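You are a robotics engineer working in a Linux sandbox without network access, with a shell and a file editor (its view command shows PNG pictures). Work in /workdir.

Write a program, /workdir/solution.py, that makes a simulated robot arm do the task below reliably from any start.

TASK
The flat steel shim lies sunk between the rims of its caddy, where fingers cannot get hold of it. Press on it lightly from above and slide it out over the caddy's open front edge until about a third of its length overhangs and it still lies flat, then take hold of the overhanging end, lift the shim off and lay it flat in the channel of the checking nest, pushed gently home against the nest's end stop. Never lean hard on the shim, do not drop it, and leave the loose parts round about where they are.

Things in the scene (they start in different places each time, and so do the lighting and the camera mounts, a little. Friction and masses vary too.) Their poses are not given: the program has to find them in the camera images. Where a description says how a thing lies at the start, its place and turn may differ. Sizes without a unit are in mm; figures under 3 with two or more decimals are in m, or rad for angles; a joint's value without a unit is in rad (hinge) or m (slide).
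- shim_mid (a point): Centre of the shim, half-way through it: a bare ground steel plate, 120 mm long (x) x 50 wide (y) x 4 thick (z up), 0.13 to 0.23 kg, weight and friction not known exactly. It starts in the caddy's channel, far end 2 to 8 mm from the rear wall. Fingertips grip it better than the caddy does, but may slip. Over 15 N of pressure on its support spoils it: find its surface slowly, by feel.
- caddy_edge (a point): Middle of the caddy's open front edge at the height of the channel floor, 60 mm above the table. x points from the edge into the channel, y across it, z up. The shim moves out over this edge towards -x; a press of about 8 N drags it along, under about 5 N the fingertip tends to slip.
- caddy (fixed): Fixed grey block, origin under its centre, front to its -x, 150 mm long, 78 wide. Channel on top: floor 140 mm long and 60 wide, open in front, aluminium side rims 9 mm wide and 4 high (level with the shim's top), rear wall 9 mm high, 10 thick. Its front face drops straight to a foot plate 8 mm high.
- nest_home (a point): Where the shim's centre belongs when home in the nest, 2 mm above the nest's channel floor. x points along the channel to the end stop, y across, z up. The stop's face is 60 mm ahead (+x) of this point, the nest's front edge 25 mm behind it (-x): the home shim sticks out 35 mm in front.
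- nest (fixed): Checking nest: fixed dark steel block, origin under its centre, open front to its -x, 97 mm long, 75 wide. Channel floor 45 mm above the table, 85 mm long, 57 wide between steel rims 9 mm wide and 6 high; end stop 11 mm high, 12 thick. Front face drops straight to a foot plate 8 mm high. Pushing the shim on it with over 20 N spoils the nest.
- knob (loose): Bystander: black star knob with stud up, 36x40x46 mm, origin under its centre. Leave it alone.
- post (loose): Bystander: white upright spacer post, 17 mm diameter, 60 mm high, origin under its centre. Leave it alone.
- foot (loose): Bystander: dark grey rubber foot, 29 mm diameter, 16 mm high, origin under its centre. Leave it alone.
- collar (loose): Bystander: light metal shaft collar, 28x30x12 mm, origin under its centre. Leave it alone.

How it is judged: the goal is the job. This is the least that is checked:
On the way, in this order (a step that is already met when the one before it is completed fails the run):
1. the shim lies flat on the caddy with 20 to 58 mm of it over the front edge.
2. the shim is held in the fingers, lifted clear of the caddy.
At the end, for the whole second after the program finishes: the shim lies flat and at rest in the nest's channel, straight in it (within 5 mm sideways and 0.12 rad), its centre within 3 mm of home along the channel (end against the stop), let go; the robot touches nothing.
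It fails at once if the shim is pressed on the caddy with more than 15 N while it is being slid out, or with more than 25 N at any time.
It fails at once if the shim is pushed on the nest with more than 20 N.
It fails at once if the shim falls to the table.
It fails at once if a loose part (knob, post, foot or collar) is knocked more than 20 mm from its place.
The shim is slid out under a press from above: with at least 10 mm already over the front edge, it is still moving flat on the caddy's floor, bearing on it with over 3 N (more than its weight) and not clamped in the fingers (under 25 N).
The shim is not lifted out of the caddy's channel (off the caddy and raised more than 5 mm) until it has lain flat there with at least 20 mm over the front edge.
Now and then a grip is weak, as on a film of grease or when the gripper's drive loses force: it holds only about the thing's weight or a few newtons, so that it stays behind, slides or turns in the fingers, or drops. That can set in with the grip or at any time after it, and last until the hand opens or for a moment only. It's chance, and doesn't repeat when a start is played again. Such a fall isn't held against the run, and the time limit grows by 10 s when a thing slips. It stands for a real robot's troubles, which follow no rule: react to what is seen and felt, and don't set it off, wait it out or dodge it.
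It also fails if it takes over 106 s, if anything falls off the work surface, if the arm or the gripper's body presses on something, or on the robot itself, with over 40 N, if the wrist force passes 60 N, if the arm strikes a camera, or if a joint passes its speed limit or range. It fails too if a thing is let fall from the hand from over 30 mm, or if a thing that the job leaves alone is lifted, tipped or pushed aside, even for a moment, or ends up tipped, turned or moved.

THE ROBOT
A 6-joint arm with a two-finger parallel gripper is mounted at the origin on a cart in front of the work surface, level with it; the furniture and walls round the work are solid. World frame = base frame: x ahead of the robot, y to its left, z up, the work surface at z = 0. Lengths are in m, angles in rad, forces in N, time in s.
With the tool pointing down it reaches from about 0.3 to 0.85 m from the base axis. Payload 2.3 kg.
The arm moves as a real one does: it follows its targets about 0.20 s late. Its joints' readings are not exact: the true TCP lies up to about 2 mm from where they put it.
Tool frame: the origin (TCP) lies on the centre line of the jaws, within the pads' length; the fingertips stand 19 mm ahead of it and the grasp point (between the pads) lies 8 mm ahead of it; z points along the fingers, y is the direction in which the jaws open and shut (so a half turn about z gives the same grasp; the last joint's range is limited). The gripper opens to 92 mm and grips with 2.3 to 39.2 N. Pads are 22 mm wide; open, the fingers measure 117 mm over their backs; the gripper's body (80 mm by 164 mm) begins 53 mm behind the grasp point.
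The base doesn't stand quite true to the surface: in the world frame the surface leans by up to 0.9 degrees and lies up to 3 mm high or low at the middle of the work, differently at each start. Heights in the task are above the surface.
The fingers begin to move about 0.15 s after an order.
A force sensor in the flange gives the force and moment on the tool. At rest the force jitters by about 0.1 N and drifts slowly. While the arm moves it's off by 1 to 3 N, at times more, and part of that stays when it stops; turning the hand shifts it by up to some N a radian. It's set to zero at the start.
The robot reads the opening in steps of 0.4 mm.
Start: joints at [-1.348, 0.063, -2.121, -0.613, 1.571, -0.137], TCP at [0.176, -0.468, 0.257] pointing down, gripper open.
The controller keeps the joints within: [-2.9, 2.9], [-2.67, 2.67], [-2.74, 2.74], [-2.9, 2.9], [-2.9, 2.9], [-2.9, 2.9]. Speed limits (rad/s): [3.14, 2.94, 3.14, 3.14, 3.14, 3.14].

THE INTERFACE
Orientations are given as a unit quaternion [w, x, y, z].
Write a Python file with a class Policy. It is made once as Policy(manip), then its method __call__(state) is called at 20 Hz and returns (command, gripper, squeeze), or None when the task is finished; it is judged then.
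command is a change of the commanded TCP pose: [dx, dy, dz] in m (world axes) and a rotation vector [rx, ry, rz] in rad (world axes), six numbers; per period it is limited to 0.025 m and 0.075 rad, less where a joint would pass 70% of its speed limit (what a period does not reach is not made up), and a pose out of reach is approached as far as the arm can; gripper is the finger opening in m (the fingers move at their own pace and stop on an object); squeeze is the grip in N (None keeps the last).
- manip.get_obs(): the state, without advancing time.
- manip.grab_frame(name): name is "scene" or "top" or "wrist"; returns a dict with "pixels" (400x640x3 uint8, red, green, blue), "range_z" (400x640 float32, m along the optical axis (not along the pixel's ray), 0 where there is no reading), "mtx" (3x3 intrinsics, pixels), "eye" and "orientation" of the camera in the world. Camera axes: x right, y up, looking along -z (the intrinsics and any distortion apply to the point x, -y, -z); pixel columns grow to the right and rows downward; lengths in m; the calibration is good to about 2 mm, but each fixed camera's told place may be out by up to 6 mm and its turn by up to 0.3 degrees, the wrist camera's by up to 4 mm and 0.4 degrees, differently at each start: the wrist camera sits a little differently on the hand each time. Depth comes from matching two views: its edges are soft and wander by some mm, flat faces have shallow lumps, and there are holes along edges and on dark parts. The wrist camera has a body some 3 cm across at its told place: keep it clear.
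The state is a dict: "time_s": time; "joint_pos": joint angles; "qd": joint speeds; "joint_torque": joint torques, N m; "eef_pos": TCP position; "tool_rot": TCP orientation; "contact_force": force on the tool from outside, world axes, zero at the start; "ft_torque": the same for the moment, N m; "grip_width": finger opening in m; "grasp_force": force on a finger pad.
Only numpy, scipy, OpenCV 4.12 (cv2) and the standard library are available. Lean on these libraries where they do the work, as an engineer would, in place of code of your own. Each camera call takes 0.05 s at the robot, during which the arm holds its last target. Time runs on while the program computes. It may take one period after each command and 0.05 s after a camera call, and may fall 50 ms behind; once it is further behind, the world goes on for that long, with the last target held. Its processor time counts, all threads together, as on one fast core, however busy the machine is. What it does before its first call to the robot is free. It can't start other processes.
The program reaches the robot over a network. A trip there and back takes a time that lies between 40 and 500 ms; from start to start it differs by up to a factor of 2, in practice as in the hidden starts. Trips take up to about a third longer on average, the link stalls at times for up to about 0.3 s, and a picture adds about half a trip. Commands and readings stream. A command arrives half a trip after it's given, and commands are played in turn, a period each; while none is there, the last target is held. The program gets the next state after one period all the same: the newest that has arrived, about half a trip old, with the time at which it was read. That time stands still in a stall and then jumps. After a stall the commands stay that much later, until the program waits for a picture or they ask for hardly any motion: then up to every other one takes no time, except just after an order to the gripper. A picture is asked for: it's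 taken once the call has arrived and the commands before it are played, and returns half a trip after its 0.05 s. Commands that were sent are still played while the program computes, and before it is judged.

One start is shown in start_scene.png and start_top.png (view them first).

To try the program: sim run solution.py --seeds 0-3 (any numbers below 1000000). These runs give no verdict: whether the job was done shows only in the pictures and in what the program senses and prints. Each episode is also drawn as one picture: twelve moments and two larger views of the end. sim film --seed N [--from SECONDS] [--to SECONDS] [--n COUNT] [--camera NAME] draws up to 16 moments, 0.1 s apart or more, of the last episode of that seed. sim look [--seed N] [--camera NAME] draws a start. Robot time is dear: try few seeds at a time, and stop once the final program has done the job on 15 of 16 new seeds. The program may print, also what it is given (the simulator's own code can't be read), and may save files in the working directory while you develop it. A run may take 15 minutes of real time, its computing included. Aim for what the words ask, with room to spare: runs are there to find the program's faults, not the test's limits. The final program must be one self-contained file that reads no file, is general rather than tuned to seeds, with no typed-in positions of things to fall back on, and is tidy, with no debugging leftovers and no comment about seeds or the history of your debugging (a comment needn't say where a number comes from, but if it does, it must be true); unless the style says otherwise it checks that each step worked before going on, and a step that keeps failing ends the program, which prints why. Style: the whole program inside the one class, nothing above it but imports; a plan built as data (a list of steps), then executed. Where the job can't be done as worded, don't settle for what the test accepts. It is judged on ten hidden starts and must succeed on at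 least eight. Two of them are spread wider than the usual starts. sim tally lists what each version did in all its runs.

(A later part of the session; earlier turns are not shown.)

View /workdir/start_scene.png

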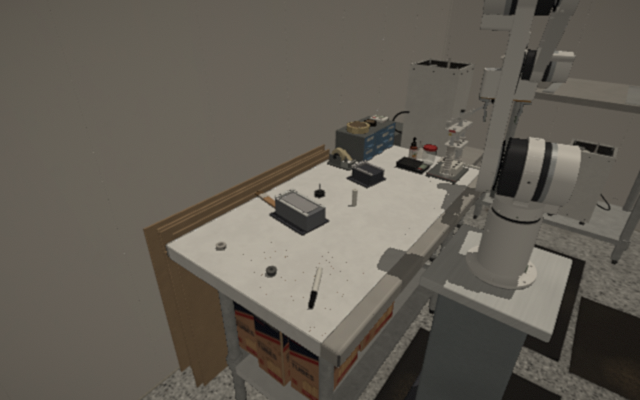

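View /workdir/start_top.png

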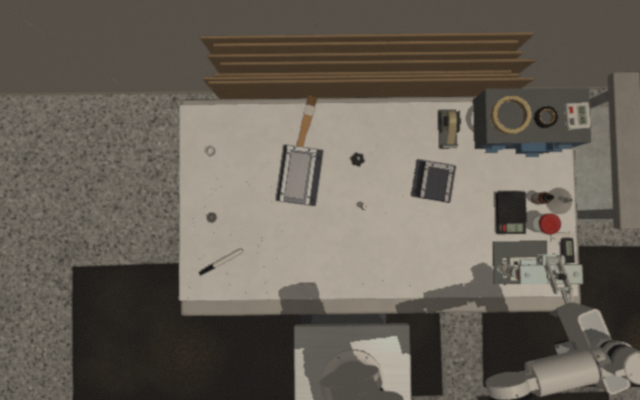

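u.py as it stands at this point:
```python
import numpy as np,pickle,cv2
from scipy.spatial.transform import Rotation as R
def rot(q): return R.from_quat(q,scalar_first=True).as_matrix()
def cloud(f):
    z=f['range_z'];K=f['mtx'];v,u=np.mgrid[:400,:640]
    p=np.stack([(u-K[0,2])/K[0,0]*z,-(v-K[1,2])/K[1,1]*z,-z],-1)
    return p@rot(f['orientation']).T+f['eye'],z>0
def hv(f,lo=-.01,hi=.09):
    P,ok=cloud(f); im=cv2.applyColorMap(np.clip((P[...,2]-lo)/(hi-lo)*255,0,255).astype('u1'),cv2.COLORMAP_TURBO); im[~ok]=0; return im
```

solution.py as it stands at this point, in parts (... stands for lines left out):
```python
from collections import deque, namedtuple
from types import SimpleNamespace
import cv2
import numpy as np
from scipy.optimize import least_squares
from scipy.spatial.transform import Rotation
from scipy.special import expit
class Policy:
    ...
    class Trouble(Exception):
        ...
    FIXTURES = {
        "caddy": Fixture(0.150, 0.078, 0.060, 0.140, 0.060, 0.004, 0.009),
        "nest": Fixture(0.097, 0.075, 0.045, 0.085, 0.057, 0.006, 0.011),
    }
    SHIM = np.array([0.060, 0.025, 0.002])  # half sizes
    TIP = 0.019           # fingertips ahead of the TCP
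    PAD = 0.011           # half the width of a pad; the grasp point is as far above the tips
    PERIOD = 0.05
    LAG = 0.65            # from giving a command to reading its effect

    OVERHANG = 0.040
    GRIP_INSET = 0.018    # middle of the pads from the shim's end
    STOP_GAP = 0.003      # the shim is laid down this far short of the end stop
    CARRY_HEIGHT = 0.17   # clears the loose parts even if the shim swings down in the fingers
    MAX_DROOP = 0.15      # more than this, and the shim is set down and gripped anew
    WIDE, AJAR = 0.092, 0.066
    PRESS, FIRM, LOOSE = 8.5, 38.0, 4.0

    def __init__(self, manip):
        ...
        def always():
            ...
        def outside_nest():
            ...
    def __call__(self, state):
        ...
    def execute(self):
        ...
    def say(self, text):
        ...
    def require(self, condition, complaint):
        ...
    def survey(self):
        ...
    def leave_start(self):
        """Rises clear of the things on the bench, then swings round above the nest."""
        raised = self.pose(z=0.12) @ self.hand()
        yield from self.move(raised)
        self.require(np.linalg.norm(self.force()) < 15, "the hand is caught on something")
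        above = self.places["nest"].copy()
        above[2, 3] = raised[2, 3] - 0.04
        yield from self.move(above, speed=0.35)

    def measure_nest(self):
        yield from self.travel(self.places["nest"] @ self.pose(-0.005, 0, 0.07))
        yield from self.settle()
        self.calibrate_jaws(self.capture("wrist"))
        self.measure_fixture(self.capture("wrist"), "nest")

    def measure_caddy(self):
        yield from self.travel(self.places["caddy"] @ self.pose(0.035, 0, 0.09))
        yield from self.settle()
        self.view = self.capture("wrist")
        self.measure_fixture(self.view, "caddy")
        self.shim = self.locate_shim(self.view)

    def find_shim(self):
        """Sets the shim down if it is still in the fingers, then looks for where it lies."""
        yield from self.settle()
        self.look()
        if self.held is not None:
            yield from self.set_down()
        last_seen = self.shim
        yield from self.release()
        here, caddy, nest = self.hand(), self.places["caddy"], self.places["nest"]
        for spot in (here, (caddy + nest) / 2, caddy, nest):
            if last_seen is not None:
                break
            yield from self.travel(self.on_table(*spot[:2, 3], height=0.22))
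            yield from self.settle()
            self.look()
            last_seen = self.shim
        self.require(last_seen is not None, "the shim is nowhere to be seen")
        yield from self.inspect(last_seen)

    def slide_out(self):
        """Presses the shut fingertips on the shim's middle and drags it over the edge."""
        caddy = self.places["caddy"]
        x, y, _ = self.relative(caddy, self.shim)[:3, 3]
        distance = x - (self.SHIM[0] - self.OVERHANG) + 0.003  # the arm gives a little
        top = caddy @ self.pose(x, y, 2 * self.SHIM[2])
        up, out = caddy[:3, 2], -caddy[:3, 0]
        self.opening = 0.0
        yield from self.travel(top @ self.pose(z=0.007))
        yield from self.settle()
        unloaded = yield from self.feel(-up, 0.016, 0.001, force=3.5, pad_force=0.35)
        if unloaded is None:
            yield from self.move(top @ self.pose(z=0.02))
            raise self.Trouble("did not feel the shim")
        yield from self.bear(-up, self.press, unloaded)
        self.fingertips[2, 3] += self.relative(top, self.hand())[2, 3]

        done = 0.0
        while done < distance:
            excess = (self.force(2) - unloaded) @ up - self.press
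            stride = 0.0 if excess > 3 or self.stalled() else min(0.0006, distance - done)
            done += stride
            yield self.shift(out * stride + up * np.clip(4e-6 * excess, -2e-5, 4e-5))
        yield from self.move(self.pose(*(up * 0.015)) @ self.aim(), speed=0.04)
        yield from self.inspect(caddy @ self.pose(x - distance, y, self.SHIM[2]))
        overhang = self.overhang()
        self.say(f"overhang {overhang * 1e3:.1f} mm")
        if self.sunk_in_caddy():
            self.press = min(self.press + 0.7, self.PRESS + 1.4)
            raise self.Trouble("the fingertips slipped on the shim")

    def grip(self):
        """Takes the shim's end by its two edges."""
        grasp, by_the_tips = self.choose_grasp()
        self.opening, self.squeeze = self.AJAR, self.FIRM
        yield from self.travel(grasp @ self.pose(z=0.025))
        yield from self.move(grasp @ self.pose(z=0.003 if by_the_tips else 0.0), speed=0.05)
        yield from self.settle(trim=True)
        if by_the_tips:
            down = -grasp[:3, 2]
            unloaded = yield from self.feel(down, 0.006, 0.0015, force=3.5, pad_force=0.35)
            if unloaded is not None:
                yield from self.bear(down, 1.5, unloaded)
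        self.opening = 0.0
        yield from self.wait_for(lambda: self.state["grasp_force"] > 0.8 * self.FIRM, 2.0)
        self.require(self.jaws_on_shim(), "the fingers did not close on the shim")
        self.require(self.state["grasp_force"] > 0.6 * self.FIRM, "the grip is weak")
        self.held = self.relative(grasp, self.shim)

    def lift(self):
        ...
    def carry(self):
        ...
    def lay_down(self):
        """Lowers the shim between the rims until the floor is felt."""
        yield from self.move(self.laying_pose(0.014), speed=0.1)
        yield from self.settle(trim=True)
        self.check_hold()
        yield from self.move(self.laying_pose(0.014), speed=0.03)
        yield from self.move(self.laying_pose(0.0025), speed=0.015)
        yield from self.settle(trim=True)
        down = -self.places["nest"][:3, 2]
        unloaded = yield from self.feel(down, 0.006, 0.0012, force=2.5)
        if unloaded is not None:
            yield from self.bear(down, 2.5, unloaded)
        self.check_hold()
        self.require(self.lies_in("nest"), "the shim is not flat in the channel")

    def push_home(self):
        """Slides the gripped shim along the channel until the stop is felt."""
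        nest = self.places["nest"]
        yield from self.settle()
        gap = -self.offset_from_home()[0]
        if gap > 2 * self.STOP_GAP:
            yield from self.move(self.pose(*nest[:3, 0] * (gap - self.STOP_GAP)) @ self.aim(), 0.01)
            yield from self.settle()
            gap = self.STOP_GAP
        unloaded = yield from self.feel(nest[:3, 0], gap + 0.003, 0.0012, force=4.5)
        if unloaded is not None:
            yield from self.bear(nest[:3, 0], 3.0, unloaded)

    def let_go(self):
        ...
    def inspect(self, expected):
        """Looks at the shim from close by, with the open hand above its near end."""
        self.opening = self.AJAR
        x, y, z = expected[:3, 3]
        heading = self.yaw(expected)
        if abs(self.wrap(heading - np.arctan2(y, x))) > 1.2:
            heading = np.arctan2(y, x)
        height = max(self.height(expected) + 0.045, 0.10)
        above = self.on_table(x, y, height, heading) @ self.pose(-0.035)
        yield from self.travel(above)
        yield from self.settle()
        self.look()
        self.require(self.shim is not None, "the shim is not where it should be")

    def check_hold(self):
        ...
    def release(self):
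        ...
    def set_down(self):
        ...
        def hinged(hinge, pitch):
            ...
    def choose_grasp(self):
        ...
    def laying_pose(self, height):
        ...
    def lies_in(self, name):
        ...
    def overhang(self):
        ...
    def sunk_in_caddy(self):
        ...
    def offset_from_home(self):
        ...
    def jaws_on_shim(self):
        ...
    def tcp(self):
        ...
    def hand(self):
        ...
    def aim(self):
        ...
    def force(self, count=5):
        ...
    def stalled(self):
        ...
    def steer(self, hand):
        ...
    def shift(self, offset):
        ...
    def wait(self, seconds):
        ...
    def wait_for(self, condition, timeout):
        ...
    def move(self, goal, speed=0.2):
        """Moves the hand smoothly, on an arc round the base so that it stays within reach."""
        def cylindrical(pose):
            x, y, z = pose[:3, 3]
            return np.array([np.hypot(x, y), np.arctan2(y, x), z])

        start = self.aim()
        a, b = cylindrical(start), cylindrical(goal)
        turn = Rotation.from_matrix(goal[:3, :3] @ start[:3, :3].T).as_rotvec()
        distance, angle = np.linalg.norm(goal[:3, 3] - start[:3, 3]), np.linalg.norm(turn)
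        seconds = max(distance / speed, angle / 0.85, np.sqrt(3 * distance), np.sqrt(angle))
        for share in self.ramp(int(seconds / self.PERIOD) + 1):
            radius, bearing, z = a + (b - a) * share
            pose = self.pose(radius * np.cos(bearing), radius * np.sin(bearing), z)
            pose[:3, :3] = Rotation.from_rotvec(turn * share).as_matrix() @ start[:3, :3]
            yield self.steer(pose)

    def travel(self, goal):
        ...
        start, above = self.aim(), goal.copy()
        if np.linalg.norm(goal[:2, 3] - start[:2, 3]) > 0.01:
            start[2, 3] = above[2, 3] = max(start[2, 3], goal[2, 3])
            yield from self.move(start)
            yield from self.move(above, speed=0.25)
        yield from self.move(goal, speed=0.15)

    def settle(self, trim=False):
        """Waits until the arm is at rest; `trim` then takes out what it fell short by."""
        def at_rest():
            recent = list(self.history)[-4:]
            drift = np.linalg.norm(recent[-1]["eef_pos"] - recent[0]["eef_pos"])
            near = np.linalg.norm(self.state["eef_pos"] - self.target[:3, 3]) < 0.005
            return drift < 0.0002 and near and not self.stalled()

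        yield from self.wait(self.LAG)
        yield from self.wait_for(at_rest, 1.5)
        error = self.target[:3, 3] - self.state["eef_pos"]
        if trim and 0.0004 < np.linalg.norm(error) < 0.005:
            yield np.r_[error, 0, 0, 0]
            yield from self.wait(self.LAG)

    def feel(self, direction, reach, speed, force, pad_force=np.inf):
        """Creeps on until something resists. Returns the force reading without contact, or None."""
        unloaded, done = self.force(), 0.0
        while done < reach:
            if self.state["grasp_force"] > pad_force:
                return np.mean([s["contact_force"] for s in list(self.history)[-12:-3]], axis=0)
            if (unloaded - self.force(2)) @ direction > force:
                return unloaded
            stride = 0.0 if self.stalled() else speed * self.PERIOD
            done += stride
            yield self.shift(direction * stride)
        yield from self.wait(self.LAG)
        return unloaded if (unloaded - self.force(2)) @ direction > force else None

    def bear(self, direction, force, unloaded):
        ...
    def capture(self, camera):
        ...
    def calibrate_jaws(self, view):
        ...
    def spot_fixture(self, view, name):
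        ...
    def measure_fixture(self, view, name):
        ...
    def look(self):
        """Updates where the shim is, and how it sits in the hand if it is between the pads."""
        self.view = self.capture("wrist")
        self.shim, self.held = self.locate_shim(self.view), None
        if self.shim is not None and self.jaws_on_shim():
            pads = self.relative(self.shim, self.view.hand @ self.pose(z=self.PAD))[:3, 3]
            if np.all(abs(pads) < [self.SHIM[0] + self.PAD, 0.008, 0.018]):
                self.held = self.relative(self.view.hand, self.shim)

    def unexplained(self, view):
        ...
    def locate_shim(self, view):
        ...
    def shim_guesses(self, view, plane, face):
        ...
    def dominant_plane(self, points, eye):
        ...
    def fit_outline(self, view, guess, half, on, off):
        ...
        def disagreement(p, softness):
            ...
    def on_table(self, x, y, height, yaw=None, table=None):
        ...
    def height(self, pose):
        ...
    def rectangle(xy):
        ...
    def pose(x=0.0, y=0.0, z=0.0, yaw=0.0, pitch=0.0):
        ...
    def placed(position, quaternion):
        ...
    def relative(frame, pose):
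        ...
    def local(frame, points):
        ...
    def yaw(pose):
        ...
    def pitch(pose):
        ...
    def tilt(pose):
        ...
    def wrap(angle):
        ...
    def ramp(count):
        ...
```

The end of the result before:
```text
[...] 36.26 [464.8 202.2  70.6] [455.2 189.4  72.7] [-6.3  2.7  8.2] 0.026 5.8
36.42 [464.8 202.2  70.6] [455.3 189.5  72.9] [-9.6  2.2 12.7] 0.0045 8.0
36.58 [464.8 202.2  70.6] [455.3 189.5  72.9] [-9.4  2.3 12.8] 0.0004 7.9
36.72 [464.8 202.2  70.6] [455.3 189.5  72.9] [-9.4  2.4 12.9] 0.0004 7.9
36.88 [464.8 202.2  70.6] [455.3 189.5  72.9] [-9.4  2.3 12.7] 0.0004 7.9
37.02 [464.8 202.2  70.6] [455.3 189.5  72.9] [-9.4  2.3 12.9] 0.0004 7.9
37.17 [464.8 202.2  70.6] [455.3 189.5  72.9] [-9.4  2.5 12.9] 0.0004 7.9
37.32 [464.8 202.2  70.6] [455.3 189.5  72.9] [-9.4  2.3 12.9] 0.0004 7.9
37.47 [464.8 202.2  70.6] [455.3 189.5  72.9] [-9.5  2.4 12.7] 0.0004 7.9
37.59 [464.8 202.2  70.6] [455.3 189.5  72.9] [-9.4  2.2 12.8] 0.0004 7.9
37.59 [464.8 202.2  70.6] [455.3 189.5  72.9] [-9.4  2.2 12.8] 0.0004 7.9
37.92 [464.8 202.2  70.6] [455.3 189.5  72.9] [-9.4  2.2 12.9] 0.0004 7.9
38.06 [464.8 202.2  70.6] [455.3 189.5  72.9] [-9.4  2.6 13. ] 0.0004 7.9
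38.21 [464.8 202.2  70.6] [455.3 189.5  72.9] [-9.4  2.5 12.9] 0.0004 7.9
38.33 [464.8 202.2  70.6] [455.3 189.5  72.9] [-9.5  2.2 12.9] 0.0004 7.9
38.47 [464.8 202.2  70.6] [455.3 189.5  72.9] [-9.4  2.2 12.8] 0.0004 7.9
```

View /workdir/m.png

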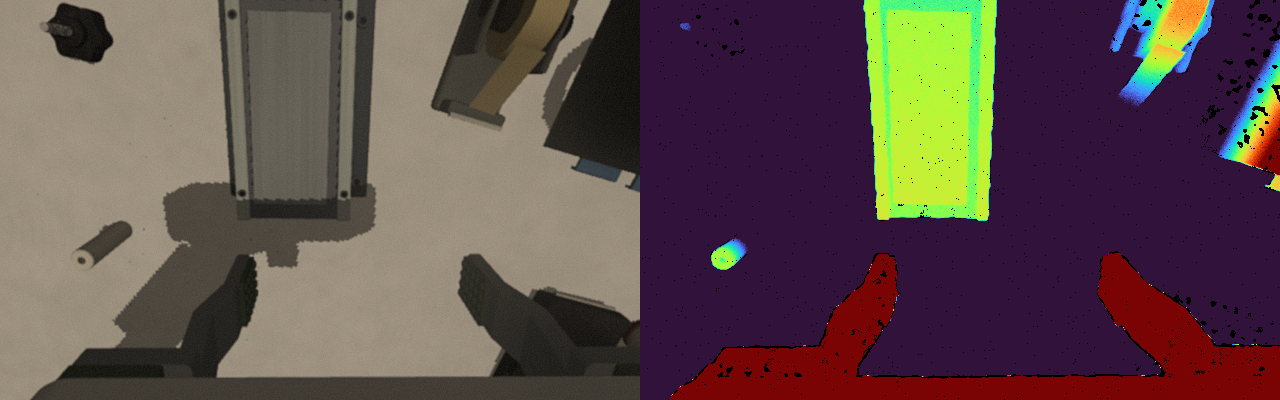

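```bash
cd /workdir; python3 - <<'E'
s=open('solution.py').read()
a=s.index("    def settle(self"); b=s.index("    def feel(self")
s=s[:a]+'''    def settle(self):
        """Waits until the commands have been played and the arm is at rest."""
        def at_rest():
            drift = np.linalg.norm(self.state["eef_pos"] - self.history[-4]["eef_pos"])
            return drift < 0.0003 and not self.stalled()

        yield from self.wait(self.LAG)
        yield from self.wait_for(at_rest, 1.5)

    def arrive(self, tolerance=0.003):
        """Settles in free space and makes up what the arm fell short of its target by."""
        yield from self.settle()
        for _ in range(3):
            tcp = self.tcp()
            offset = self.target[:3, 3] - tcp[:3, 3]
            turn = Rotation.from_matrix(self.target[:3, :3] @ tcp[:3, :3].T).as_rotvec()
            error = max(np.linalg.norm(offset), 0.1 * np.linalg.norm(turn))
            if error < tolerance:
                return
            self.require(np.linalg.norm(self.force()) < 10, "the hand is held up by something")
            count = int(error / 0.002) + 1
            for _ in range(count):
                yield np.r_[offset, turn] / count
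            yield from self.settle()
            if error < 0.003:
                return
        raise self.Trouble("the arm does not reach its target")

'''+s[b:]
s=s.replace("self.settle(trim=True)","self.arrive(0.0006)")
s=s.replace("""0, 0.07))
        yield from self.settle()""","""0, 0.07))
        yield from self.arrive()""")
s=s.replace("""self.pose(0.035, 0, 0.09))
        yield from self.settle()""","""self.pose(0.045, 0, 0.095))
        yield from self.arrive()""")
s=s.replace("""height=0.22))
            yield from self.settle()""","""height=0.22))
            yield from self.arrive()""")
s=s.replace("""self.travel(above)
        yield from self.settle()""","""self.travel(above)
        yield from self.arrive()""")
s=s.replace("""self.pose(z=0.007))
        yield from self.settle()""","""self.pose(z=0.007))
        yield from self.arrive()""")
s=s.replace("""        distance, angle = np.linalg.norm(goal[:3, 3] - start[:3, 3]), np.linalg.norm(turn)
""","""        distance, angle = np.linalg.norm((b - a) * [1, max(a[0], b[0]), 1]), np.linalg.norm(turn)
""")
s=s.replace("self.move(above, speed=0.35)","self.move(above, speed=0.3)")
s=s.replace("""        self.calibrate_jaws(self.capture("wrist"))
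        self.measure_fixture(self.capture("wrist"), "nest")""","""        view = self.capture("wrist")
        self.calibrate_jaws(view)
        self.measure_fixture(view, "nest")""")
open('solution.py','w').write(s)
E
cat solution.py harness.txt > dev.py; sim run dev.py --seeds 1-2
```

```text
seed 1: ran (58.24 s, 0.45 s of it while the program computed)
  peaks (forces smoothed over 0.04 s; joint_speed as a share of its limit): {'wrist_N': 12.53, 'joint_speed': 0.29}
  printed:
       0.0 s  survey: done
       4.1 s  leave start: done
       6.3 s  measure nest: done
       9.9 s  measure caddy: done
      18.8 s     felt True after 6.6
      27.7 s     shim [556.452, -158.812, 60.137, 0.26, 0.019, 0.006]
      27.7 s  overhang 40.0 mm
      27.7 s  slide out: done
      31.0 s  grip: done
      32.1 s     held [42.346, -0.264, 11.303, -0.006, 0.014, 0.003]
      32.1 s  lift: done
      35.2 s     held [42.342, -0.125, 11.363, -0.009, 0.013, -0.002]
      36.3 s     held [42.293, -0.192, 11.289, -0.005, 0.015, 0.001]
      36.3 s  carry: done
      38.8 s     held [42.417, -0.191, 11.296, -0.007, 0.013, -0.002]
      44.2 s     felt True after 3.0
      45.9 s     held [42.493, -0.215, 11.836, -0.006, 0.001, -0.0]
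      45.9 s  lay down: done
      49.8 s     felt True after 3.5
      54.0 s  push home: done
      56.4 s     shim [434.731, 216.026, 46.27, -0.051, 0.019, 0.001]
      56.4 s  from home: -0.2 mm along, -0.1 mm across, 0.003 rad
      56.4 s  let go: done
      56.4 s  the shim is home
    d/r_6.pkl [ 0.00026331 -0.00247039  0.02070425] {'caddy': (array([ 0.537, -0.165,  0.059]), np.float64(0.27)), 'nest': (array([0.41 , 0.217, 0.045]), np.float64(-0.05))}
seed 2: ran (56.94 s, 0.21 s of it while the program computed)
  peaks (forces smoothed over 0.04 s; joint_speed as a share of its limit): {'wrist_N': 15.51, 'joint_speed': 0.29}
  printed:
       0.0 s  survey: done
       3.4 s  leave start: done
       5.6 s  measure nest: done
       8.5 s  measure caddy: done
      17.4 s     felt True after 6.4
      25.7 s     shim [500.98, 189.275, 60.732, -0.252, 0.004, 0.005]
      25.7 s  overhang 41.2 mm
      25.7 s  slide out: done
      29.2 s  grip: done
      30.4 s     held [41.647, 0.241, 11.277, -0.003, 0.008, 0.005]
      30.4 s  lift: done
      32.9 s     held [41.671, 0.13, 11.288, 0.005, 0.007, 0.0]
      34.0 s     held [41.708, 0.207, 11.237, -0.001, 0.008, 0.001]
      34.0 s  carry: done
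      35.9 s     held [41.804, 0.238, 11.283, -0.002, 0.008, 0.003]
      40.5 s     felt True after 3.0
      43.8 s     held [41.869, 0.244, 11.553, 0.001, 0.001, 0.002]
      43.8 s  lay down: done
      48.2 s     felt True after 3.9
      52.5 s  push home: done
      55.1 s     shim [518.898, -52.173, 43.253, -0.27, 0.005, 0.002]
      55.1 s  from home: 0.7 mm along, -0.3 mm across, 0.005 rad
      55.1 s  let go: done
      55.1 s  the shim is home
    d/r_5.pkl [-0.00107738  0.00088951  0.02076692] {'caddy': (array([0.483, 0.194, 0.059]), np.float64(-0.25)), 'nest': (array([ 0.494, -0.045,  0.041]), np.float64(-0.27))}
seed 1 drawn, picture: /workdir/pics/film_8_1.png
seed 2 drawn, picture: /workdir/pics/film_8_2.png
2 run
```

```bash
cd /workdir; cat > lg.py <<'E'
import sys
from u import *
fr,L,N,pl,mo=pickle.load(open('d/r_%s.pkl'%sys.argv[1],'rb'));a,b,k=map(float,sys.argv[2:5]);k=int(k)
for i,l in enumerate(L):
  if a<l['time_s']<b:
    for j,t in N:
      if j==i:print('>>',t)
    if i%k==0:print(round(l['time_s'],2),(l['cmd']*1e3).round(1),(l['eef_pos']*1e3).round(1),l['contact_force'].round(1),l['ft_torque'].round(2),round(l['grip_width'],4),round(l['grasp_force'],1))
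E
python3 lg.py 5 27 55 4
```

View /workdir/pics/film_8_2.png

```text
27.17 [461.6 200.3  70.7] [462.  199.7  92.6] [0.4 1.1 0.4] [-0.   -0.02 -0.  ] 0.0658 0.0
27.39 [461.6 200.3  70.7] [461.8 199.8  79. ] [-0.1  1.1 -0.1] [-0.02  0.   -0.01] 0.0658 0.0
27.57 [461.6 200.3  70.7] [461.1 199.6  71.4] [ 0.2  0.7 -0.4] [-0.01 -0.01 -0.  ] 0.0658 0.0
27.76 [461.6 200.3  70.7] [461.7 199.8  71.9] [0.2 1.8 0.3] [-0.02 -0.01 -0.01] 0.0658 0.0
27.99 [461.6 200.3  70.7] [461.9 199.9  72. ] [0.1 1.7 0.2] [-0.02 -0.01 -0.01] 0.0658 0.0
28.2 [461.6 200.3  70.7] [461.7 199.8  71.7] [0.2 1.4 0.5] [ 0.01 -0.   -0.  ] 0.0658 0.0
28.36 [461.6 200.3  70.7] [461.3 199.8  70.7] [0.1 1.1 0.6] [-0.02 -0.   -0.01] 0.0658 0.0
28.59 [461.6 200.3  70.7] [461.  200.   69.9] [ 0.4  0.9 -0.2] [-0.   -0.01 -0.  ] 0.0658 0.0
28.79 [461.6 200.3  70.7] [461.4 200.2  70.2] [0.7 0.9 0.5] [-0.    0.01  0.01] 0.0658 0.0
29.0 [461.6 200.3  70.7] [461.5 200.2  70.2] [0.6 0.8 0.3] [-0.01  0.01  0.01] 0.0658 0.0
>> grip: done
29.2 [461.6 200.3  71.3] [461.5 200.2  70.2] [0.5 0.6 1.2] [-0.02  0.   -0.  ] 0.0495 38.0
29.4 [461.6 200.3  80.9] [461.5 200.2  70.2] [0.3 0.7 1.4] [-0.03  0.03 -0.01] 0.0495 38.0
29.59 [461.6 200.3  85.7] [461.5 200.2  70.2] [1.1 0.8 2.1] [ 0.02 -0.13  0.01] 0.0495 38.0
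29.8 [461.6 200.3  85.7] [460.8 200.1  73.7] [-0.3  0.7 -1.8] [ 0.01  0.06 -0.02] 0.0495 38.0
30.0 [461.6 200.3  85.7] [462.  200.4  84.4] [-0.4  0.6 -1.1] [ 0.01  0.04 -0.02] 0.0495 38.0
30.2 [461.6 200.3  85.7] [461.5 200.2  85.3] [ 0.2  1.5 -1.8] [0.01 0.05 0.01] 0.0495 38.0
>>    held [41.647, 0.241, 11.277, -0.003, 0.008, 0.005]
>> lift: done
31.02 [461.6 200.3  93.3] [461.4 200.2  85.2] [-0.1  1.  -1.6] [ 0.01  0.05 -0.01] 0.0495 38.0
31.24 [461.6 200.3 137. ] [461.5 200.2  85.2] [ 0.1  1.3 -1.3] [ 0.01  0.06 -0.01] 0.0495 38.0
31.42 [461.6 200.3 180.8] [460.5 200.   85.3] [-0.3  1.2 -1.5] [ 0.02  0.03 -0.01] 0.0495 38.0
31.63 [463.7 193.6 188.4] [459.9 199.8 112.3] [ 0.1  0.1 -2.1] [ 0.01  0.04 -0.01] 0.0495 38.0
31.83 [475.1 148.6 188.4] [462.4 200.5 161.1] [ 1.1  0.7 -2.1] [0.02 0.04 0.  ] 0.0495 38.0
32.02 [484.2  79.9 188.4] [463.7 200.1 188.2] [-0.6  2.7 -0.5] [ 0.06  0.05 -0.  ] 0.0495 38.0
32.23 [483.4  11.5 188.4] [469.4 173.6 186.2] [-0.5  2.7 -0.7] [ 0.06  0.06 -0.  ] 0.0495 38.0
32.44 [477.7 -32.8 188.4] [480.2 113.6 185.6] [-0.1  2.9 -1.9] [ 0.02  0.02 -0.01] 0.0495 38.0
32.62 [476.5 -39.3 188.4] [484.3  52.8 185.8] [-0.7  0.5 -1.3] [-0.03  0.03 -0.01] 0.0495 38.0
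32.83 [476.5 -39.3 188.4] [480.8  -6.6 185.8] [-0.5  2.5 -1. ] [-0.04  0.06 -0.01] 0.0495 38.0
>>    held [41.671, 0.13, 11.288, 0.005, 0.007, 0.0]
33.45 [476.5 -39.2 163.4] [476.4 -38.8 187.7] [-0.1  1.2 -1.8] [ 0.02  0.05 -0.01] 0.0495 38.0
33.66 [476.6 -39.  130.5] [476.4 -39.2 187.8] [-0.2  1.3 -1.5] [ 0.01  0.05 -0.02] 0.0495 38.0
33.88 [476.6 -39.  128.4] [478.5 -39.9 180.3] [-1.   1.1 -0.6] [-0.    0.05 -0.  ] 0.0495 38.0
>>    held [41.708, 0.207, 11.237, -0.001, 0.008, 0.001]
>> carry: done
34.47 [476.6 -39.  124.5] [477.  -39.2 129.6] [ 0.4  1.2 -1.8] [ 0.01  0.06 -0.  ] 0.0495 38.0
34.74 [476.6 -39.1 101.2] [476.8 -39.1 128.9] [-0.5  1.3 -2.1] [ 0.02  0.05 -0.02] 0.0495 38.0
34.94 [476.5 -39.3  75.1] [477.  -39.2 127.7] [-0.5  1.  -1.3] [ 0.    0.06 -0.01] 0.0495 38.0
35.11 [476.5 -39.3  66.8] [477.6 -39.3 117.3] [-0.2  1.1 -2. ] [ 0.02  0.05 -0.01] 0.0495 38.0
35.33 [476.5 -39.3  66.8] [476.3 -39.   87. ] [ 0.1  0.8 -1.9] [0.02 0.05 0.01] 0.0495 38.0
35.54 [476.5 -39.3  66.8] [474.8 -38.9  66.7] [-0.2  1.8 -2.4] [ 0.02  0.07 -0.02] 0.0495 38.0
35.73 [476.5 -39.3  66.8] [476.4 -39.3  66.9] [ 0.4  1.3 -1.9] [0.03 0.05 0.  ] 0.0495 38.0
>>    held [41.804, 0.238, 11.283, -0.002, 0.008, 0.003]
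35.91 [476.5 -39.4  66.8] [476.7 -39.4  67.3] [ 0.4  1.7 -1.6] [0.02 0.06 0.  ] 0.0495 38.0
36.56 [476.4 -39.4  65.7] [476.2 -39.3  66.3] [-0.5  1.7 -1.7] [ 0.02  0.05 -0.02] 0.0495 38.0
36.74 [476.4 -39.4  62. ] [476.2 -39.5  66.3] [-0.4  1.5 -1.1] [ 0.01  0.04 -0.01] 0.0495 38.0
36.96 [476.4 -39.3  57.9] [476.4 -39.9  65.8] [ 0.   1.4 -1.2] [ 0.02  0.05 -0.  ] 0.0495 38.0
37.15 [476.4 -39.3  55.3] [476.1 -39.8  62.8] [ 0.8  1.3 -1.8] [ 0.01  0.06 -0.01] 0.0495 38.0
37.35 [476.4 -39.3  55.2] [475.6 -39.6  58.6] [-0.1  2.1 -0.8] [ 0.03  0.06 -0.  ] 0.0495 38.0
37.54 [476.4 -39.3  55.2] [476.1 -39.4  56.2] [-0.5  1.3 -0.8] [ 0.01  0.04 -0.01] 0.0495 38.0
37.59 [476.4 -39.3  55.2] [476.1 -39.4  55.6] [ 0.3  0.6 -0.6] [0.01 0.07 0.  ] 0.0495 38.0
37.94 [476.4 -39.3  55.2] [476.3 -39.4  54.9] [ 0.1  0.9 -0.7] [0.01 0.05 0.01] 0.0495 38.0
38.16 [476.4 -39.3  54.9] [476.3 -39.4  54.9] [ 0.4  1.  -0.8] [ 0.02  0.06 -0.  ] 0.0495 38.0
38.32 [476.4 -39.3  54.7] [476.2 -39.3  54.7] [-0.   1.  -0.8] [ 0.02  0.05 -0.  ] 0.0495 38.0
38.5 [476.4 -39.3  54.4] [476.2 -39.3  54.6] [-0.1  0.9 -0.9] [0.01 0.06 0.01] 0.0495 38.0
38.74 [476.4 -39.3  54.2] [476.1 -39.3  54.3] [ 0.   1.2 -0.9] [ 0.01  0.06 -0.  ] 0.0495 38.0
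38.94 [476.4 -39.3  54. ] [476.3 -39.4  54.1] [ 0.2  1.3 -0.7] [ 0.02  0.05 -0.01] 0.0495 38.0
39.14 [476.4 -39.3  53.7] [476.3 -39.4  53.9] [ 0.   1.6 -1.2] [ 0.01  0.05 -0.01] 0.0495 38.0
39.36 [476.4 -39.3  53.5] [476.2 -39.3  53.6] [-0.   1.  -1.2] [ 0.02  0.06 -0.02] 0.0495 38.0
39.53 [476.4 -39.3  53.2] [476.2 -39.3  53.3] [ 0.2  1.1 -1.6] [ 0.03  0.06 -0.01] 0.0495 38.0
39.72 [476.4 -39.3  53. ] [476.2 -39.3  53.1] [ 0.   0.7 -1.6] [ 0.02  0.05 -0.01] 0.0495 38.0
39.96 [476.4 -39.3  52.8] [476.2 -39.3  52.8] [-0.6  1.1 -0.6] [ 0.04  0.08 -0.02] 0.0495 38.0
40.13 [476.4 -39.3  52.5] [476.4 -39.4  52.8] [-0.5  1.  -0.5] [ 0.05  0.08 -0.01] 0.0495 38.0
40.36 [476.4 -39.3  52.3] [476.4 -39.4  52.6] [-1.   1.1  1.4] [0.09 0.14 0.01] 0.0495 38.0
>>    felt True after 3.0
40.56 [476.4 -39.3  52.2] [476.4 -39.4  52.4] [-1.8  1.1  3.4] [0.13 0.21 0.01] 0.0495 38.0
40.75 [476.4 -39.3  52.2] [476.5 -39.4  52.3] [-2.6  1.5  5.5] [0.15 0.27 0.02] 0.0495 38.0
40.95 [476.4 -39.3  52.2] [476.7 -39.4  52.2] [-2.8  1.5  5.8] [0.07 0.32 0.  ] 0.0495 38.0
41.15 [476.4 -39.3  52.2] [476.7 -39.4  52.2] [-2.7  1.3  5.6] [0.08 0.32 0.  ] 0.0495 38.0
41.33 [476.4 -39.3  52.7] [476.7 -39.4  52.2] [-2.8  1.5  5.7] [0.08 0.31 0.  ] 0.0495 38.0
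41.56 [476.4 -39.3  52.7] [476.7 -39.4  52.2] [-2.7  1.4  5.7] [ 0.09  0.32 -0.01] 0.0495 38.0
41.76 [476.4 -39.3  52.7] [476.7 -39.4  52.2] [-2.7  1.4  5.9] [ 0.09  0.33 -0.  ] 0.0495 38.0
41.94 [476.4 -39.3  52.7] [476.7 -39.4  52.2] [-2.8  1.5  5.7] [0.08 0.31 0.  ] 0.0495 38.0
42.13 [476.4 -39.3  53.2] [476.7 -39.4  52.2] [-2.8  1.6  5.9] [0.09 0.32 0.  ] 0.0495 38.0
42.36 [476.4 -39.3  53.2] [476.7 -39.4  52.2] [-2.7  1.5  6. ] [0.08 0.33 0.01] 0.0495 38.0
42.55 [476.4 -39.3  53.2] [476.7 -39.4  52.5] [-0.5  1.3  3.1] [ 0.06 -0.03 -0.01] 0.0495 38.0
42.73 [476.4 -39.3  53.2] [476.6 -39.4  52.7] [0.4 1.  0.9] [ 0.01 -0.13 -0.02] 0.0495 38.0
42.94 [476.4 -39.3  53.1] [476.5 -39.3  52.7] [0.3 0.9 0.4] [ 0.02 -0.1  -0.03] 0.0495 38.0
43.14 [476.4 -39.3  53.1] [476.5 -39.3  52.8] [ 0.1  0.9 -0.2] [ 0.02 -0.05 -0.02] 0.0495 38.0
43.33 [476.4 -39.3  53.1] [476.5 -39.3  52.8] [-0.1  0.9 -0.4] [ 0.03 -0.05 -0.02] 0.0495 38.0
43.54 [476.4 -39.3  53.1] [476.3 -39.3  52.7] [0.4 1.  0.7] [ 0.01 -0.11 -0.02] 0.0495 38.0
43.76 [476.4 -39.3  53.1] [476.3 -39.3  52.7] [0.5 1.  1.2] [ 0.   -0.12 -0.02] 0.0495 38.0
>>    held [41.869, 0.244, 11.553, 0.001, 0.001, 0.002]
>> lay down: done
44.43 [476.4 -39.3  53.1] [476.2 -39.3  52.6] [-0.1  1.1  1.6] [ 0.02 -0.04 -0.01] 0.0495 38.0
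44.67 [476.4 -39.3  53.1] [476.2 -39.3  52.6] [-0.1  1.2  1.7] [ 0.02 -0.04 -0.01] 0.0495 38.0
44.84 [476.4 -39.3  53.1] [476.2 -39.3  52.6] [-0.2  1.   2. ] [ 0.02 -0.06 -0.01] 0.0495 38.0
45.07 [476.5 -39.3  53.1] [476.2 -39.3  52.6] [-0.1  1.2  2.1] [ 0.04 -0.06 -0.01] 0.0495 38.0
45.23 [476.8 -39.4  53.1] [476.2 -39.3  52.6] [-0.3  1.   2.1] [ 0.01 -0.05 -0.01] 0.0495 38.0
45.46 [477.  -39.5  53.1] [476.2 -39.3  52.6] [-0.1  1.3  2.3] [ 0.02 -0.05 -0.02] 0.0495 38.0
45.67 [477.2 -39.5  53.1] [476.2 -39.3  52.5] [0.4 0.8 2.7] [ 0.02 -0.16 -0.02] 0.0495 38.0
45.86 [477.5 -39.6  53.1] [476.3 -39.3  52.5] [-1.5  1.6  3.2] [0.09 0.17 0.01] 0.0495 38.0
46.05 [477.7 -39.7  53.1] [476.8 -39.4  52.5] [-1.2  1.1  2.6] [0.12 0.18 0.02] 0.0495 38.0
46.27 [477.9 -39.7  53.1] [477.2 -39.5  52.5] [-0.9  1.2  2.5] [0.13 0.18 0.01] 0.0495 38.0
46.44 [478.1 -39.8  53.1] [477.4 -39.5  52.5] [-1.4  1.4  2.9] [0.12 0.16 0.03] 0.0495 38.0
46.65 [478.4 -39.8  53.1] [477.7 -39.6  52.6] [-1.   1.7  2.4] [0.12 0.16 0.02] 0.0495 38.0
46.83 [478.6 -39.9  53.1] [477.9 -39.6  52.6] [-1.3  1.5  2.6] [0.12 0.17 0.02] 0.0495 38.0
47.04 [478.8 -40.   53.1] [478.1 -39.8  52.6] [-0.7  2.   2.6] [0.21 0.14 0.03] 0.0495 38.0
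47.25 [479.1 -40.   53.1] [478.3 -39.9  52.6] [-1.4  1.9  2.6] [0.18 0.16 0.02] 0.0495 38.0
47.47 [479.3 -40.1  53.1] [478.6 -40.   52.6] [-1.1  1.4  2.9] [0.16 0.17 0.03] 0.0495 38.0
47.65 [479.5 -40.2  53.1] [478.8 -40.1  52.6] [-1.4  1.4  3.1] [0.15 0.19 0.02] 0.0495 38.0
47.83 [479.8 -40.2  53.1] [479.  -40.1  52.6] [-1.4  1.1  3.2] [0.14 0.17 0.02] 0.0495 38.0
48.06 [480.  -40.3  53.1] [479.1 -40.2  52.5] [-3.1  1.9  5. ] [0.22 0.51 0.02] 0.0495 38.0
>>    felt True after 3.9
48.27 [480.1 -40.3  53.1] [479.2 -40.2  52.5] [-5.4  2.4  7.3] [0.38 0.96 0.01] 0.0495 38.0
48.45 [480.1 -40.3  53.1] [479.2 -40.2  52.4] [-7.7  3.1  9.9] [ 0.48  1.39 -0.02] 0.0495 38.0
48.67 [480.1 -40.3  53.1] [479.2 -40.2  52.4] [-9.3  3.1 11.2] [ 0.57  1.63 -0.05] 0.0495 38.0
48.87 [480.1 -40.3  53.1] [479.2 -40.2  52.4] [-9.6  3.2 11.8] [ 0.57  1.69 -0.04] 0.0495 38.0
49.04 [479.3 -40.1  53.1] [479.2 -40.2  52.4] [-9.5  3.6 11.6] [ 0.58  1.69 -0.03] 0.0495 38.0
49.27 [479.3 -40.1  53.1] [479.2 -40.2  52.4] [-9.6  3.5 11.4] [ 0.57  1.71 -0.04] 0.0495 38.0
49.47 [479.3 -40.1  53.1] [479.2 -40.2  52.4] [-9.5  3.4 11.5] [ 0.57  1.7  -0.03] 0.0495 38.0
49.67 [479.3 -40.1  53.1] [479.2 -40.2  52.4] [-9.5  3.5 11.5] [ 0.57  1.71 -0.03] 0.0495 38.0
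49.87 [478.4 -39.9  53.1] [479.2 -40.2  52.4] [-9.5  3.5 11.6] [ 0.57  1.68 -0.02] 0.0495 38.0
50.07 [478.4 -39.9  53.1] [479.2 -40.2  52.4] [-9.4  3.3 11.7] [ 0.57  1.7  -0.03] 0.0495 38.0
50.25 [478.4 -39.9  53.1] [479.2 -40.2  52.4] [-4.1  2.2  7. ] [ 0.36  0.7  -0.04] 0.0495 38.0
50.41 [478.4 -39.9  53.1] [479.1 -40.2  52.5] [0.2 1.7 2.6] [ 0.11 -0.05 -0.05] 0.0495 38.0
50.67 [478.4 -39.9  53.1] [478.6 -40.1  52.5] [1.7 0.7 2.8] [ 0.01 -0.26 -0.02] 0.0495 38.0
50.87 [478.9 -40.   53.1] [478.5 -40.   52.5] [1.7 0.9 3.4] [ 0.   -0.29 -0.01] 0.0495 38.0
51.05 [478.9 -40.   53.1] [478.4 -40.   52.5] [1.7 1.1 3.6] [-0.   -0.29 -0.03] 0.0495 38.0
51.27 [478.9 -40.   53.1] [478.4 -40.   52.5] [1.5 1.1 3.3] [-0.01 -0.26 -0.02] 0.0495 38.0
51.42 [478.9 -40.   53.1] [478.4 -40.   52.5] [1.9 1.  3.9] [ 0.   -0.31 -0.03] 0.0495 38.0
51.66 [479.4 -40.1  53.1] [478.4 -40.   52.4] [-0.6  1.1  5.2] [0.06 0.08 0.02] 0.0495 38.0
51.86 [479.4 -40.1  53.1] [478.4 -40.   52.4] [-1.5  1.4  5.3] [0.08 0.22 0.02] 0.0495 38.0
52.07 [479.4 -40.1  53.1] [478.7 -40.1  52.5] [-1.   2.1  5.1] [0.16 0.24 0.02] 0.0495 38.0
52.25 [479.4 -40.1  53.1] [478.9 -40.1  52.5] [-0.9  2.1  4.5] [0.15 0.23 0.03] 0.0495 38.0
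>> push home: done
52.47 [479.6 -40.2  53.1] [479.1 -40.2  52.6] [-0.7  1.9  3.3] [0.12 0.2  0.02] 0.0495 38.0
52.67 [479.6 -40.2  53.1] [479.1 -40.2  52.6] [-1.   2.1  2.9] [0.14 0.25 0.03] 0.0495 38.0
52.85 [479.6 -40.2  53.1] [479.2 -40.2  52.6] [-2.9  2.3  3.8] [0.23 0.55 0.01] 0.0495 38.0
53.05 [479.6 -40.2  54.4] [479.5 -40.3  52.5] [ 0.2  1.1 -0.1] [ 0.   -0.01 -0.01] 0.0644 0.0
53.27 [479.5 -40.2  73.1] [479.5 -40.3  52.5] [ 0.2  1.5 -0. ] [ 0.01 -0.   -0.01] 0.0658 0.0
53.45 [480.2 -40.4  86.1] [479.5 -40.3  52.5] [ 0.1  1.3 -0.1] [-0.01 -0.02  0.01] 0.0658 0.0
53.65 [482.8 -41.  116.2] [479.1 -40.2  60.1] [ 0.1  2.5 -1. ] [ 0.01 -0.02 -0.02] 0.0658 0.0
53.87 [483.  -41.  118.4] [480.4 -40.5  79.3] [ 0.6  1.  -0. ] [-0.01 -0.02  0.  ] 0.0658 0.0
54.07 [483.  -41.  118.4] [479.7 -40.4  99.4] [-0.6  0.8 -1.2] [-0.    0.01 -0.02] 0.0658 0.0
54.26 [483.  -41.  118.4] [483.8 -41.3 118.9] [0.1 1.  0.2] [-0.   -0.02 -0.  ] 0.0658 0.0
54.45 [483.  -41.  118.4] [481.8 -40.9 116.3] [ 0.3  1.3 -0.5] [-0.  0.  0.] 0.0658 0.0
54.64 [483.  -41.  118.4] [482.2 -41.  116.5] [ 0.6  1.1 -0.1] [-0.01  0.    0.  ] 0.0658 0.0
54.85 [483.  -41.  118.4] [482.6 -41.1 117.4] [-0.3  1.3  0. ] [-0.01 -0.01 -0.02] 0.0658 0.0
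```

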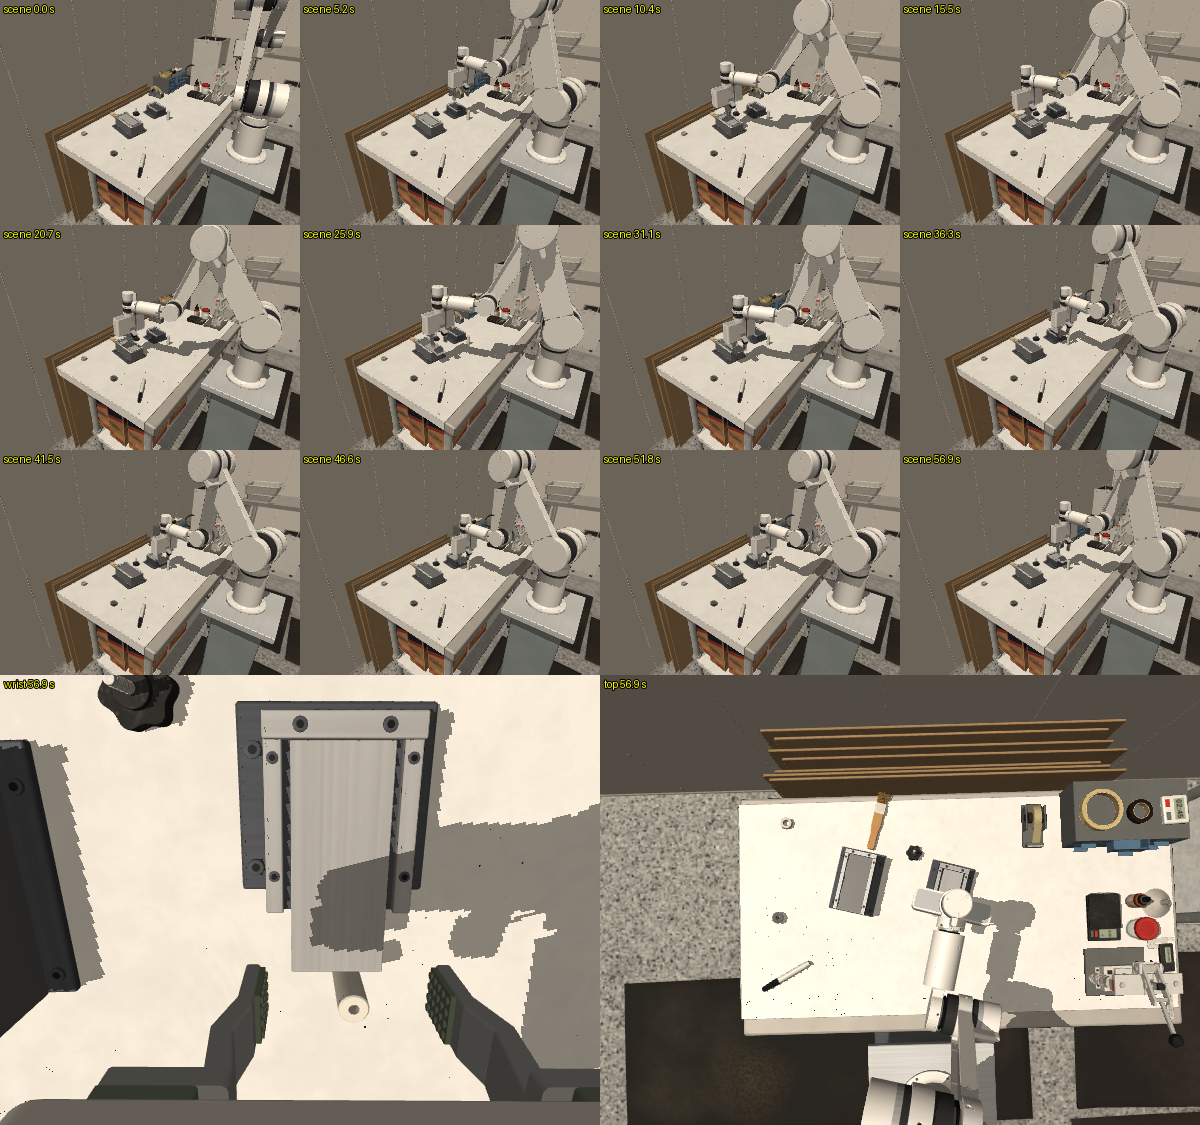

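```bash
cd /workdir; python3 - <<'E'
s=open('solution.py').read()
def rep(a,b):
    global s
    assert s.count(a)==1,(a,s.count(a)); s=s.replace(a,b)
rep("STOP_GAP = 0.003 ","STOP_GAP = 0.0025")
rep("self.laying_pose(0.0025), speed=0.015","self.laying_pose(0.002), speed=0.015")
rep("""        unloaded = yield from self.feel(down, 0.006, 0.0012, force=2.5)
        if unloaded is not None:
            yield from self.bear(down, 2.5, unloaded)
""","""        if (yield from self.feel(down, 0.0045, 0.0009, force=2.5)) is not None:
            yield self.shift(-down * 0.001)
        yield from self.wait(0.25)
""")
rep("""        unloaded = yield from self.feel(nest[:3, 0], gap + 0.003, 0.0012, force=4.5)
        if unloaded is not None:
            yield from self.bear(nest[:3, 0], 3.0, unloaded)
""","""        yield from self.feel(nest[:3, 0], gap + 0.003, 0.0006, force=3.5)
""")
rep("""            if unloaded is not None:
                yield from self.bear(down, 1.5, unloaded)
""","""            if unloaded is not None:
                yield self.shift(-down * 0.0015)
                yield from self.wait(0.25)
""")
rep("self.feel(down, 0.006, 0.0015,","self.feel(down, 0.006, 0.0012,")
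rep("""        unloaded, done = self.force(), 0.0
""","""        def resisted():
            change = self.force(2) - unloaded
            return np.linalg.norm(change) > force and change @ direction < -force / 2

        unloaded, done = self.force(), 0.0
""")
rep("""            if (unloaded - self.force(2)) @ direction > force:
""","""            if resisted():
""")
rep("return unloaded if (unloaded - self.force(2)) @ direction > force else None","return unloaded if resisted() else None")
open('solution.py','w').write(s)
h=open('harness.txt').read()
h=h.replace("s.notes.append((len(s.log), t)); super().say(t)","""
        i = s.notes[-1][0] if s.notes else 0; s.notes.append((len(s.log), t))
        F = np.array([l['contact_force'] for l in s.log[i:]] or [[0, 0, 0]]); F = F[np.argmax(np.linalg.norm(F, axis=1))]
        super().say(t + (f'  F{F.round(1)}' if np.linalg.norm(F) > 4.5 else ''))""")
open('harness.txt','w').write(h)
E
cat solution.py harness.txt > dev.py; sim run dev.py --seeds 3-8 | grep -v ": done$"
```

```text
seed 3: ran (9.89 s, 0.22 s of it while the program computed)
  peaks (forces smoothed over 0.04 s; joint_speed as a share of its limit): {'wrist_N': 0.85, 'joint_speed': 0.28}
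  printed:
       3.7 s  leave start: done  F[-4.2 -1.1 -1.4]
       5.9 s  measure nest: the nest's outline does not fit
       7.0 s  measure nest: the nest's outline does not fit
       8.1 s  measure nest: the nest's outline does not fit
       8.1 s  giving up: 'measure nest' failed 3 time(s)
    d/r_7.pkl [0.00226726 0.00029789 0.019     ] {'caddy': (array([ 0.519, -0.127,  0.059]), np.float64(0.01)), 'nest': (array([0.476, 0.151, 0.043]), np.float64(-0.22))}
seed 4: ran (47.31 s, 0.31 s of it while the program computed)
  peaks (forces smoothed over 0.04 s; joint_speed as a share of its limit): {'wrist_N': 8.77, 'joint_speed': 0.28}
  printed:
       5.1 s  measure nest: done  F[ 5.1 -1.4  0.7]
       8.2 s  measure caddy: done  F[ 5.4 -2.2  0.8]
      13.5 s     felt True after 3.0
      22.0 s     shim [514.012, 149.556, 59.968, -0.262, 0.015, -0.005]  F[ 6.9 -2.3  7.5]
      22.0 s  overhang 40.2 mm
      26.4 s     held [42.397, -0.015, 11.361, 0.003, 0.008, -0.002]
      29.0 s     held [42.545, -0.046, 11.408, 0.0, 0.008, 0.002]  F[ 3.1 -0.6 -4.1]
      30.2 s     held [42.407, 0.119, 11.331, 0.001, 0.008, 0.001]  F[ 4.2 -0.7 -2.1]
      32.0 s     held [42.451, 0.018, 11.377, 0.001, 0.008, 0.001]  F[ 4.8 -0.5 -1.4]
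      36.4 s     felt True after 2.2
      36.7 s     held [42.786, 0.019, 11.658, 0.001, 0.002, 0.003]
      43.0 s     felt True after 3.2  F[ 4.2 -1.2 -1.5]
      45.5 s     shim [521.302, -174.402, 45.823, -0.197, 0.016, -0.003]  F[ 4.3 -0.5 -1.1]
      45.5 s  from home: 0.2 mm along, 0.2 mm across, -0.000 rad
      45.5 s  the shim is home
    d/r_10.pkl [0.00226531 0.00022863 0.02376658] {'caddy': (array([0.494, 0.153, 0.059]), np.float64(-0.25)), 'nest': (array([ 0.497, -0.17 ,  0.044]), np.float64(-0.2))}
seed 5: ran (50.05 s, 0.37 s of it while the program computed)
  peaks (forces smoothed over 0.04 s; joint_speed as a share of its limit): {'wrist_N': 9.28, 'joint_speed': 0.39}
  printed:
       6.1 s  measure nest: the nest's outline does not fit
      16.2 s     felt True after 3.4
      24.8 s     shim [408.455, -213.42, 53.44, -0.14, 0.007, 0.011]  F[-4.9 -0.5  8.7]
      24.8 s  overhang 41.0 mm
      29.2 s     held [42.604, -0.189, 12.019, -0.01, 0.007, 0.002]
      32.1 s     held [42.547, -0.173, 12.031, -0.01, 0.008, 0.003]  F[-2.1 -5.  -2. ]
      33.1 s     held [42.375, -0.115, 12.003, -0.014, 0.006, 0.002]
      35.0 s     held [42.464, -0.216, 12.022, -0.007, 0.006, -0.001]
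      39.9 s     felt True after 2.0
      40.2 s     held [42.801, -0.227, 12.202, -0.009, 0.002, 0.004]  F[-3.1 -2.2  2.9]
      45.8 s     felt True after 2.8  F[-5.  -1.8 -1. ]
      48.2 s     shim [522.783, 113.741, 42.776, -0.284, 0.008, 0.01]  F[-7.9 -1.2 -0.2]
      48.2 s  from home: -0.2 mm along, -0.1 mm across, 0.004 rad
      48.2 s  the shim is home
    d/r_11.pkl [0.00404003 0.00123716 0.02336044] {'caddy': (array([ 0.389, -0.212,  0.052]), np.float64(-0.14)), 'nest': (array([0.499, 0.121, 0.041]), np.float64(-0.29))}
seed 6: ran (59.48 s, 0.38 s of it while the program computed)
  peaks (forces smoothed over 0.04 s; joint_speed as a share of its limit): {'wrist_N': 8.4, 'joint_speed': 0.28}
  printed:
       3.6 s  leave start: done  F[-3.7  2.4  1.6]
       5.9 s  measure nest: the nest's outline does not fit  F[-5.2 -0.2  0.9]
       7.3 s  measure nest: done  F[-5.  -0.6  0.3]
      10.5 s  measure caddy: done  F[-4.  -3.5 -1. ]
      23.2 s     felt True after 10.3  F[-5.9 -1.9  1.4]
      31.6 s     shim [525.893, 270.071, 66.675, -0.111, 0.018, -0.001]  F[-8.2 -2.5  7.9]
      31.6 s  overhang 40.3 mm
      35.1 s  grip: done  F[-5.4 -0.6 -0.3]
      36.3 s     held [42.198, -0.129, 11.009, -0.001, 0.009, 0.003]  F[-5.2 -0.1 -1.9]
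      39.1 s     held [41.98, 0.006, 11.032, -0.004, 0.009, 0.003]  F[-6.   0.8 -0.6]
      40.2 s     held [42.028, -0.053, 10.92, -0.005, 0.011, 0.006]  F[-5.6 -0.7 -1.4]
      42.7 s     held [42.201, -0.023, 10.991, -0.004, 0.009, 0.006]  F[-4.6 -1.1 -3.8]
      49.0 s     felt True after 3.2  F[-5.2 -0.7 -2.2]
      49.3 s     held [42.392, 0.013, 11.548, -0.003, -0.002, 0.003]  F[-6.5 -0.3  3.1]
      55.5 s     felt True after 3.1  F[-7.8  0.   0.2]
      57.6 s     shim [635.577, -63.155, 49.639, -0.104, 0.018, 0.005]  F[-12.4  -0.1   3.4]
      57.6 s  from home: 1.4 mm along, 0.0 mm across, 0.004 rad
      57.6 s  the shim is home
    d/r_12.pkl [0.00240607 0.0012904  0.01690094] {'caddy': (array([0.506, 0.274, 0.066]), np.float64(-0.08)), 'nest': (array([ 0.609, -0.06 ,  0.048]), np.float64(-0.11))}
seed 7: ran (10.22 s, 0.19 s of it while the program computed)
  peaks (forces smoothed over 0.04 s; joint_speed as a share of its limit): {'wrist_N': 0.93, 'joint_speed': 0.29}
  printed:
       4.0 s  leave start: done  F[-4.3  0.3  1.5]
       6.2 s  measure nest: the nest's outline does not fit  F[-3.9  1.4  1.8]
       7.4 s  measure nest: the nest's outline does not fit
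       8.5 s  measure nest: the nest's outline does not fit
       8.5 s  giving up: 'measure nest' failed 3 time(s)
    d/r_8.pkl [ 0.00210623 -0.00096639  0.019     ] {'caddy': (array([ 0.559, -0.093,  0.062]), np.float64(-0.17)), 'nest': (array([0.434, 0.205, 0.049]), np.float64(0.18))}
seed 8: ran (9.68 s, 0.17 s of it while the program computed)
  peaks (forces smoothed over 0.04 s; joint_speed as a share of its limit): {'wrist_N': 1.41, 'joint_speed': 0.32}
  printed:
       3.1 s  leave start: done  F[ 4.8 -1.2 -1.5]
       5.4 s  measure nest: the nest's outline does not fit  F[ 6.7 -0.5  0.6]
       6.7 s  measure nest: the nest's outline does not fit  F[ 6.3 -0.2  0. ]
       7.8 s  measure nest: the nest's outline does not fit  F[ 6.3 -0.1 -0.7]
       7.8 s  giving up: 'measure nest' failed 3 time(s)
    d/r_9.pkl [ 0.00096341 -0.00113857  0.019     ] {'caddy': (array([0.479, 0.249, 0.061]), np.float64(0.16)), 'nest': (array([ 0.421, -0.065,  0.046]), np.float64(-0.11))}
seed 3 drawn, picture: /workdir/pics/film_14_3.png
seed 4 drawn, picture: /workdir/pics/film_14_4.png
seed 5 drawn, picture: /workdir/pics/film_14_5.png
seed 6 drawn, picture: /workdir/pics/film_14_6.png
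seed 7 drawn, picture: /workdir/pics/film_14_7.png
seed 8 drawn, picture: /workdir/pics/film_14_8.png
6 run
```

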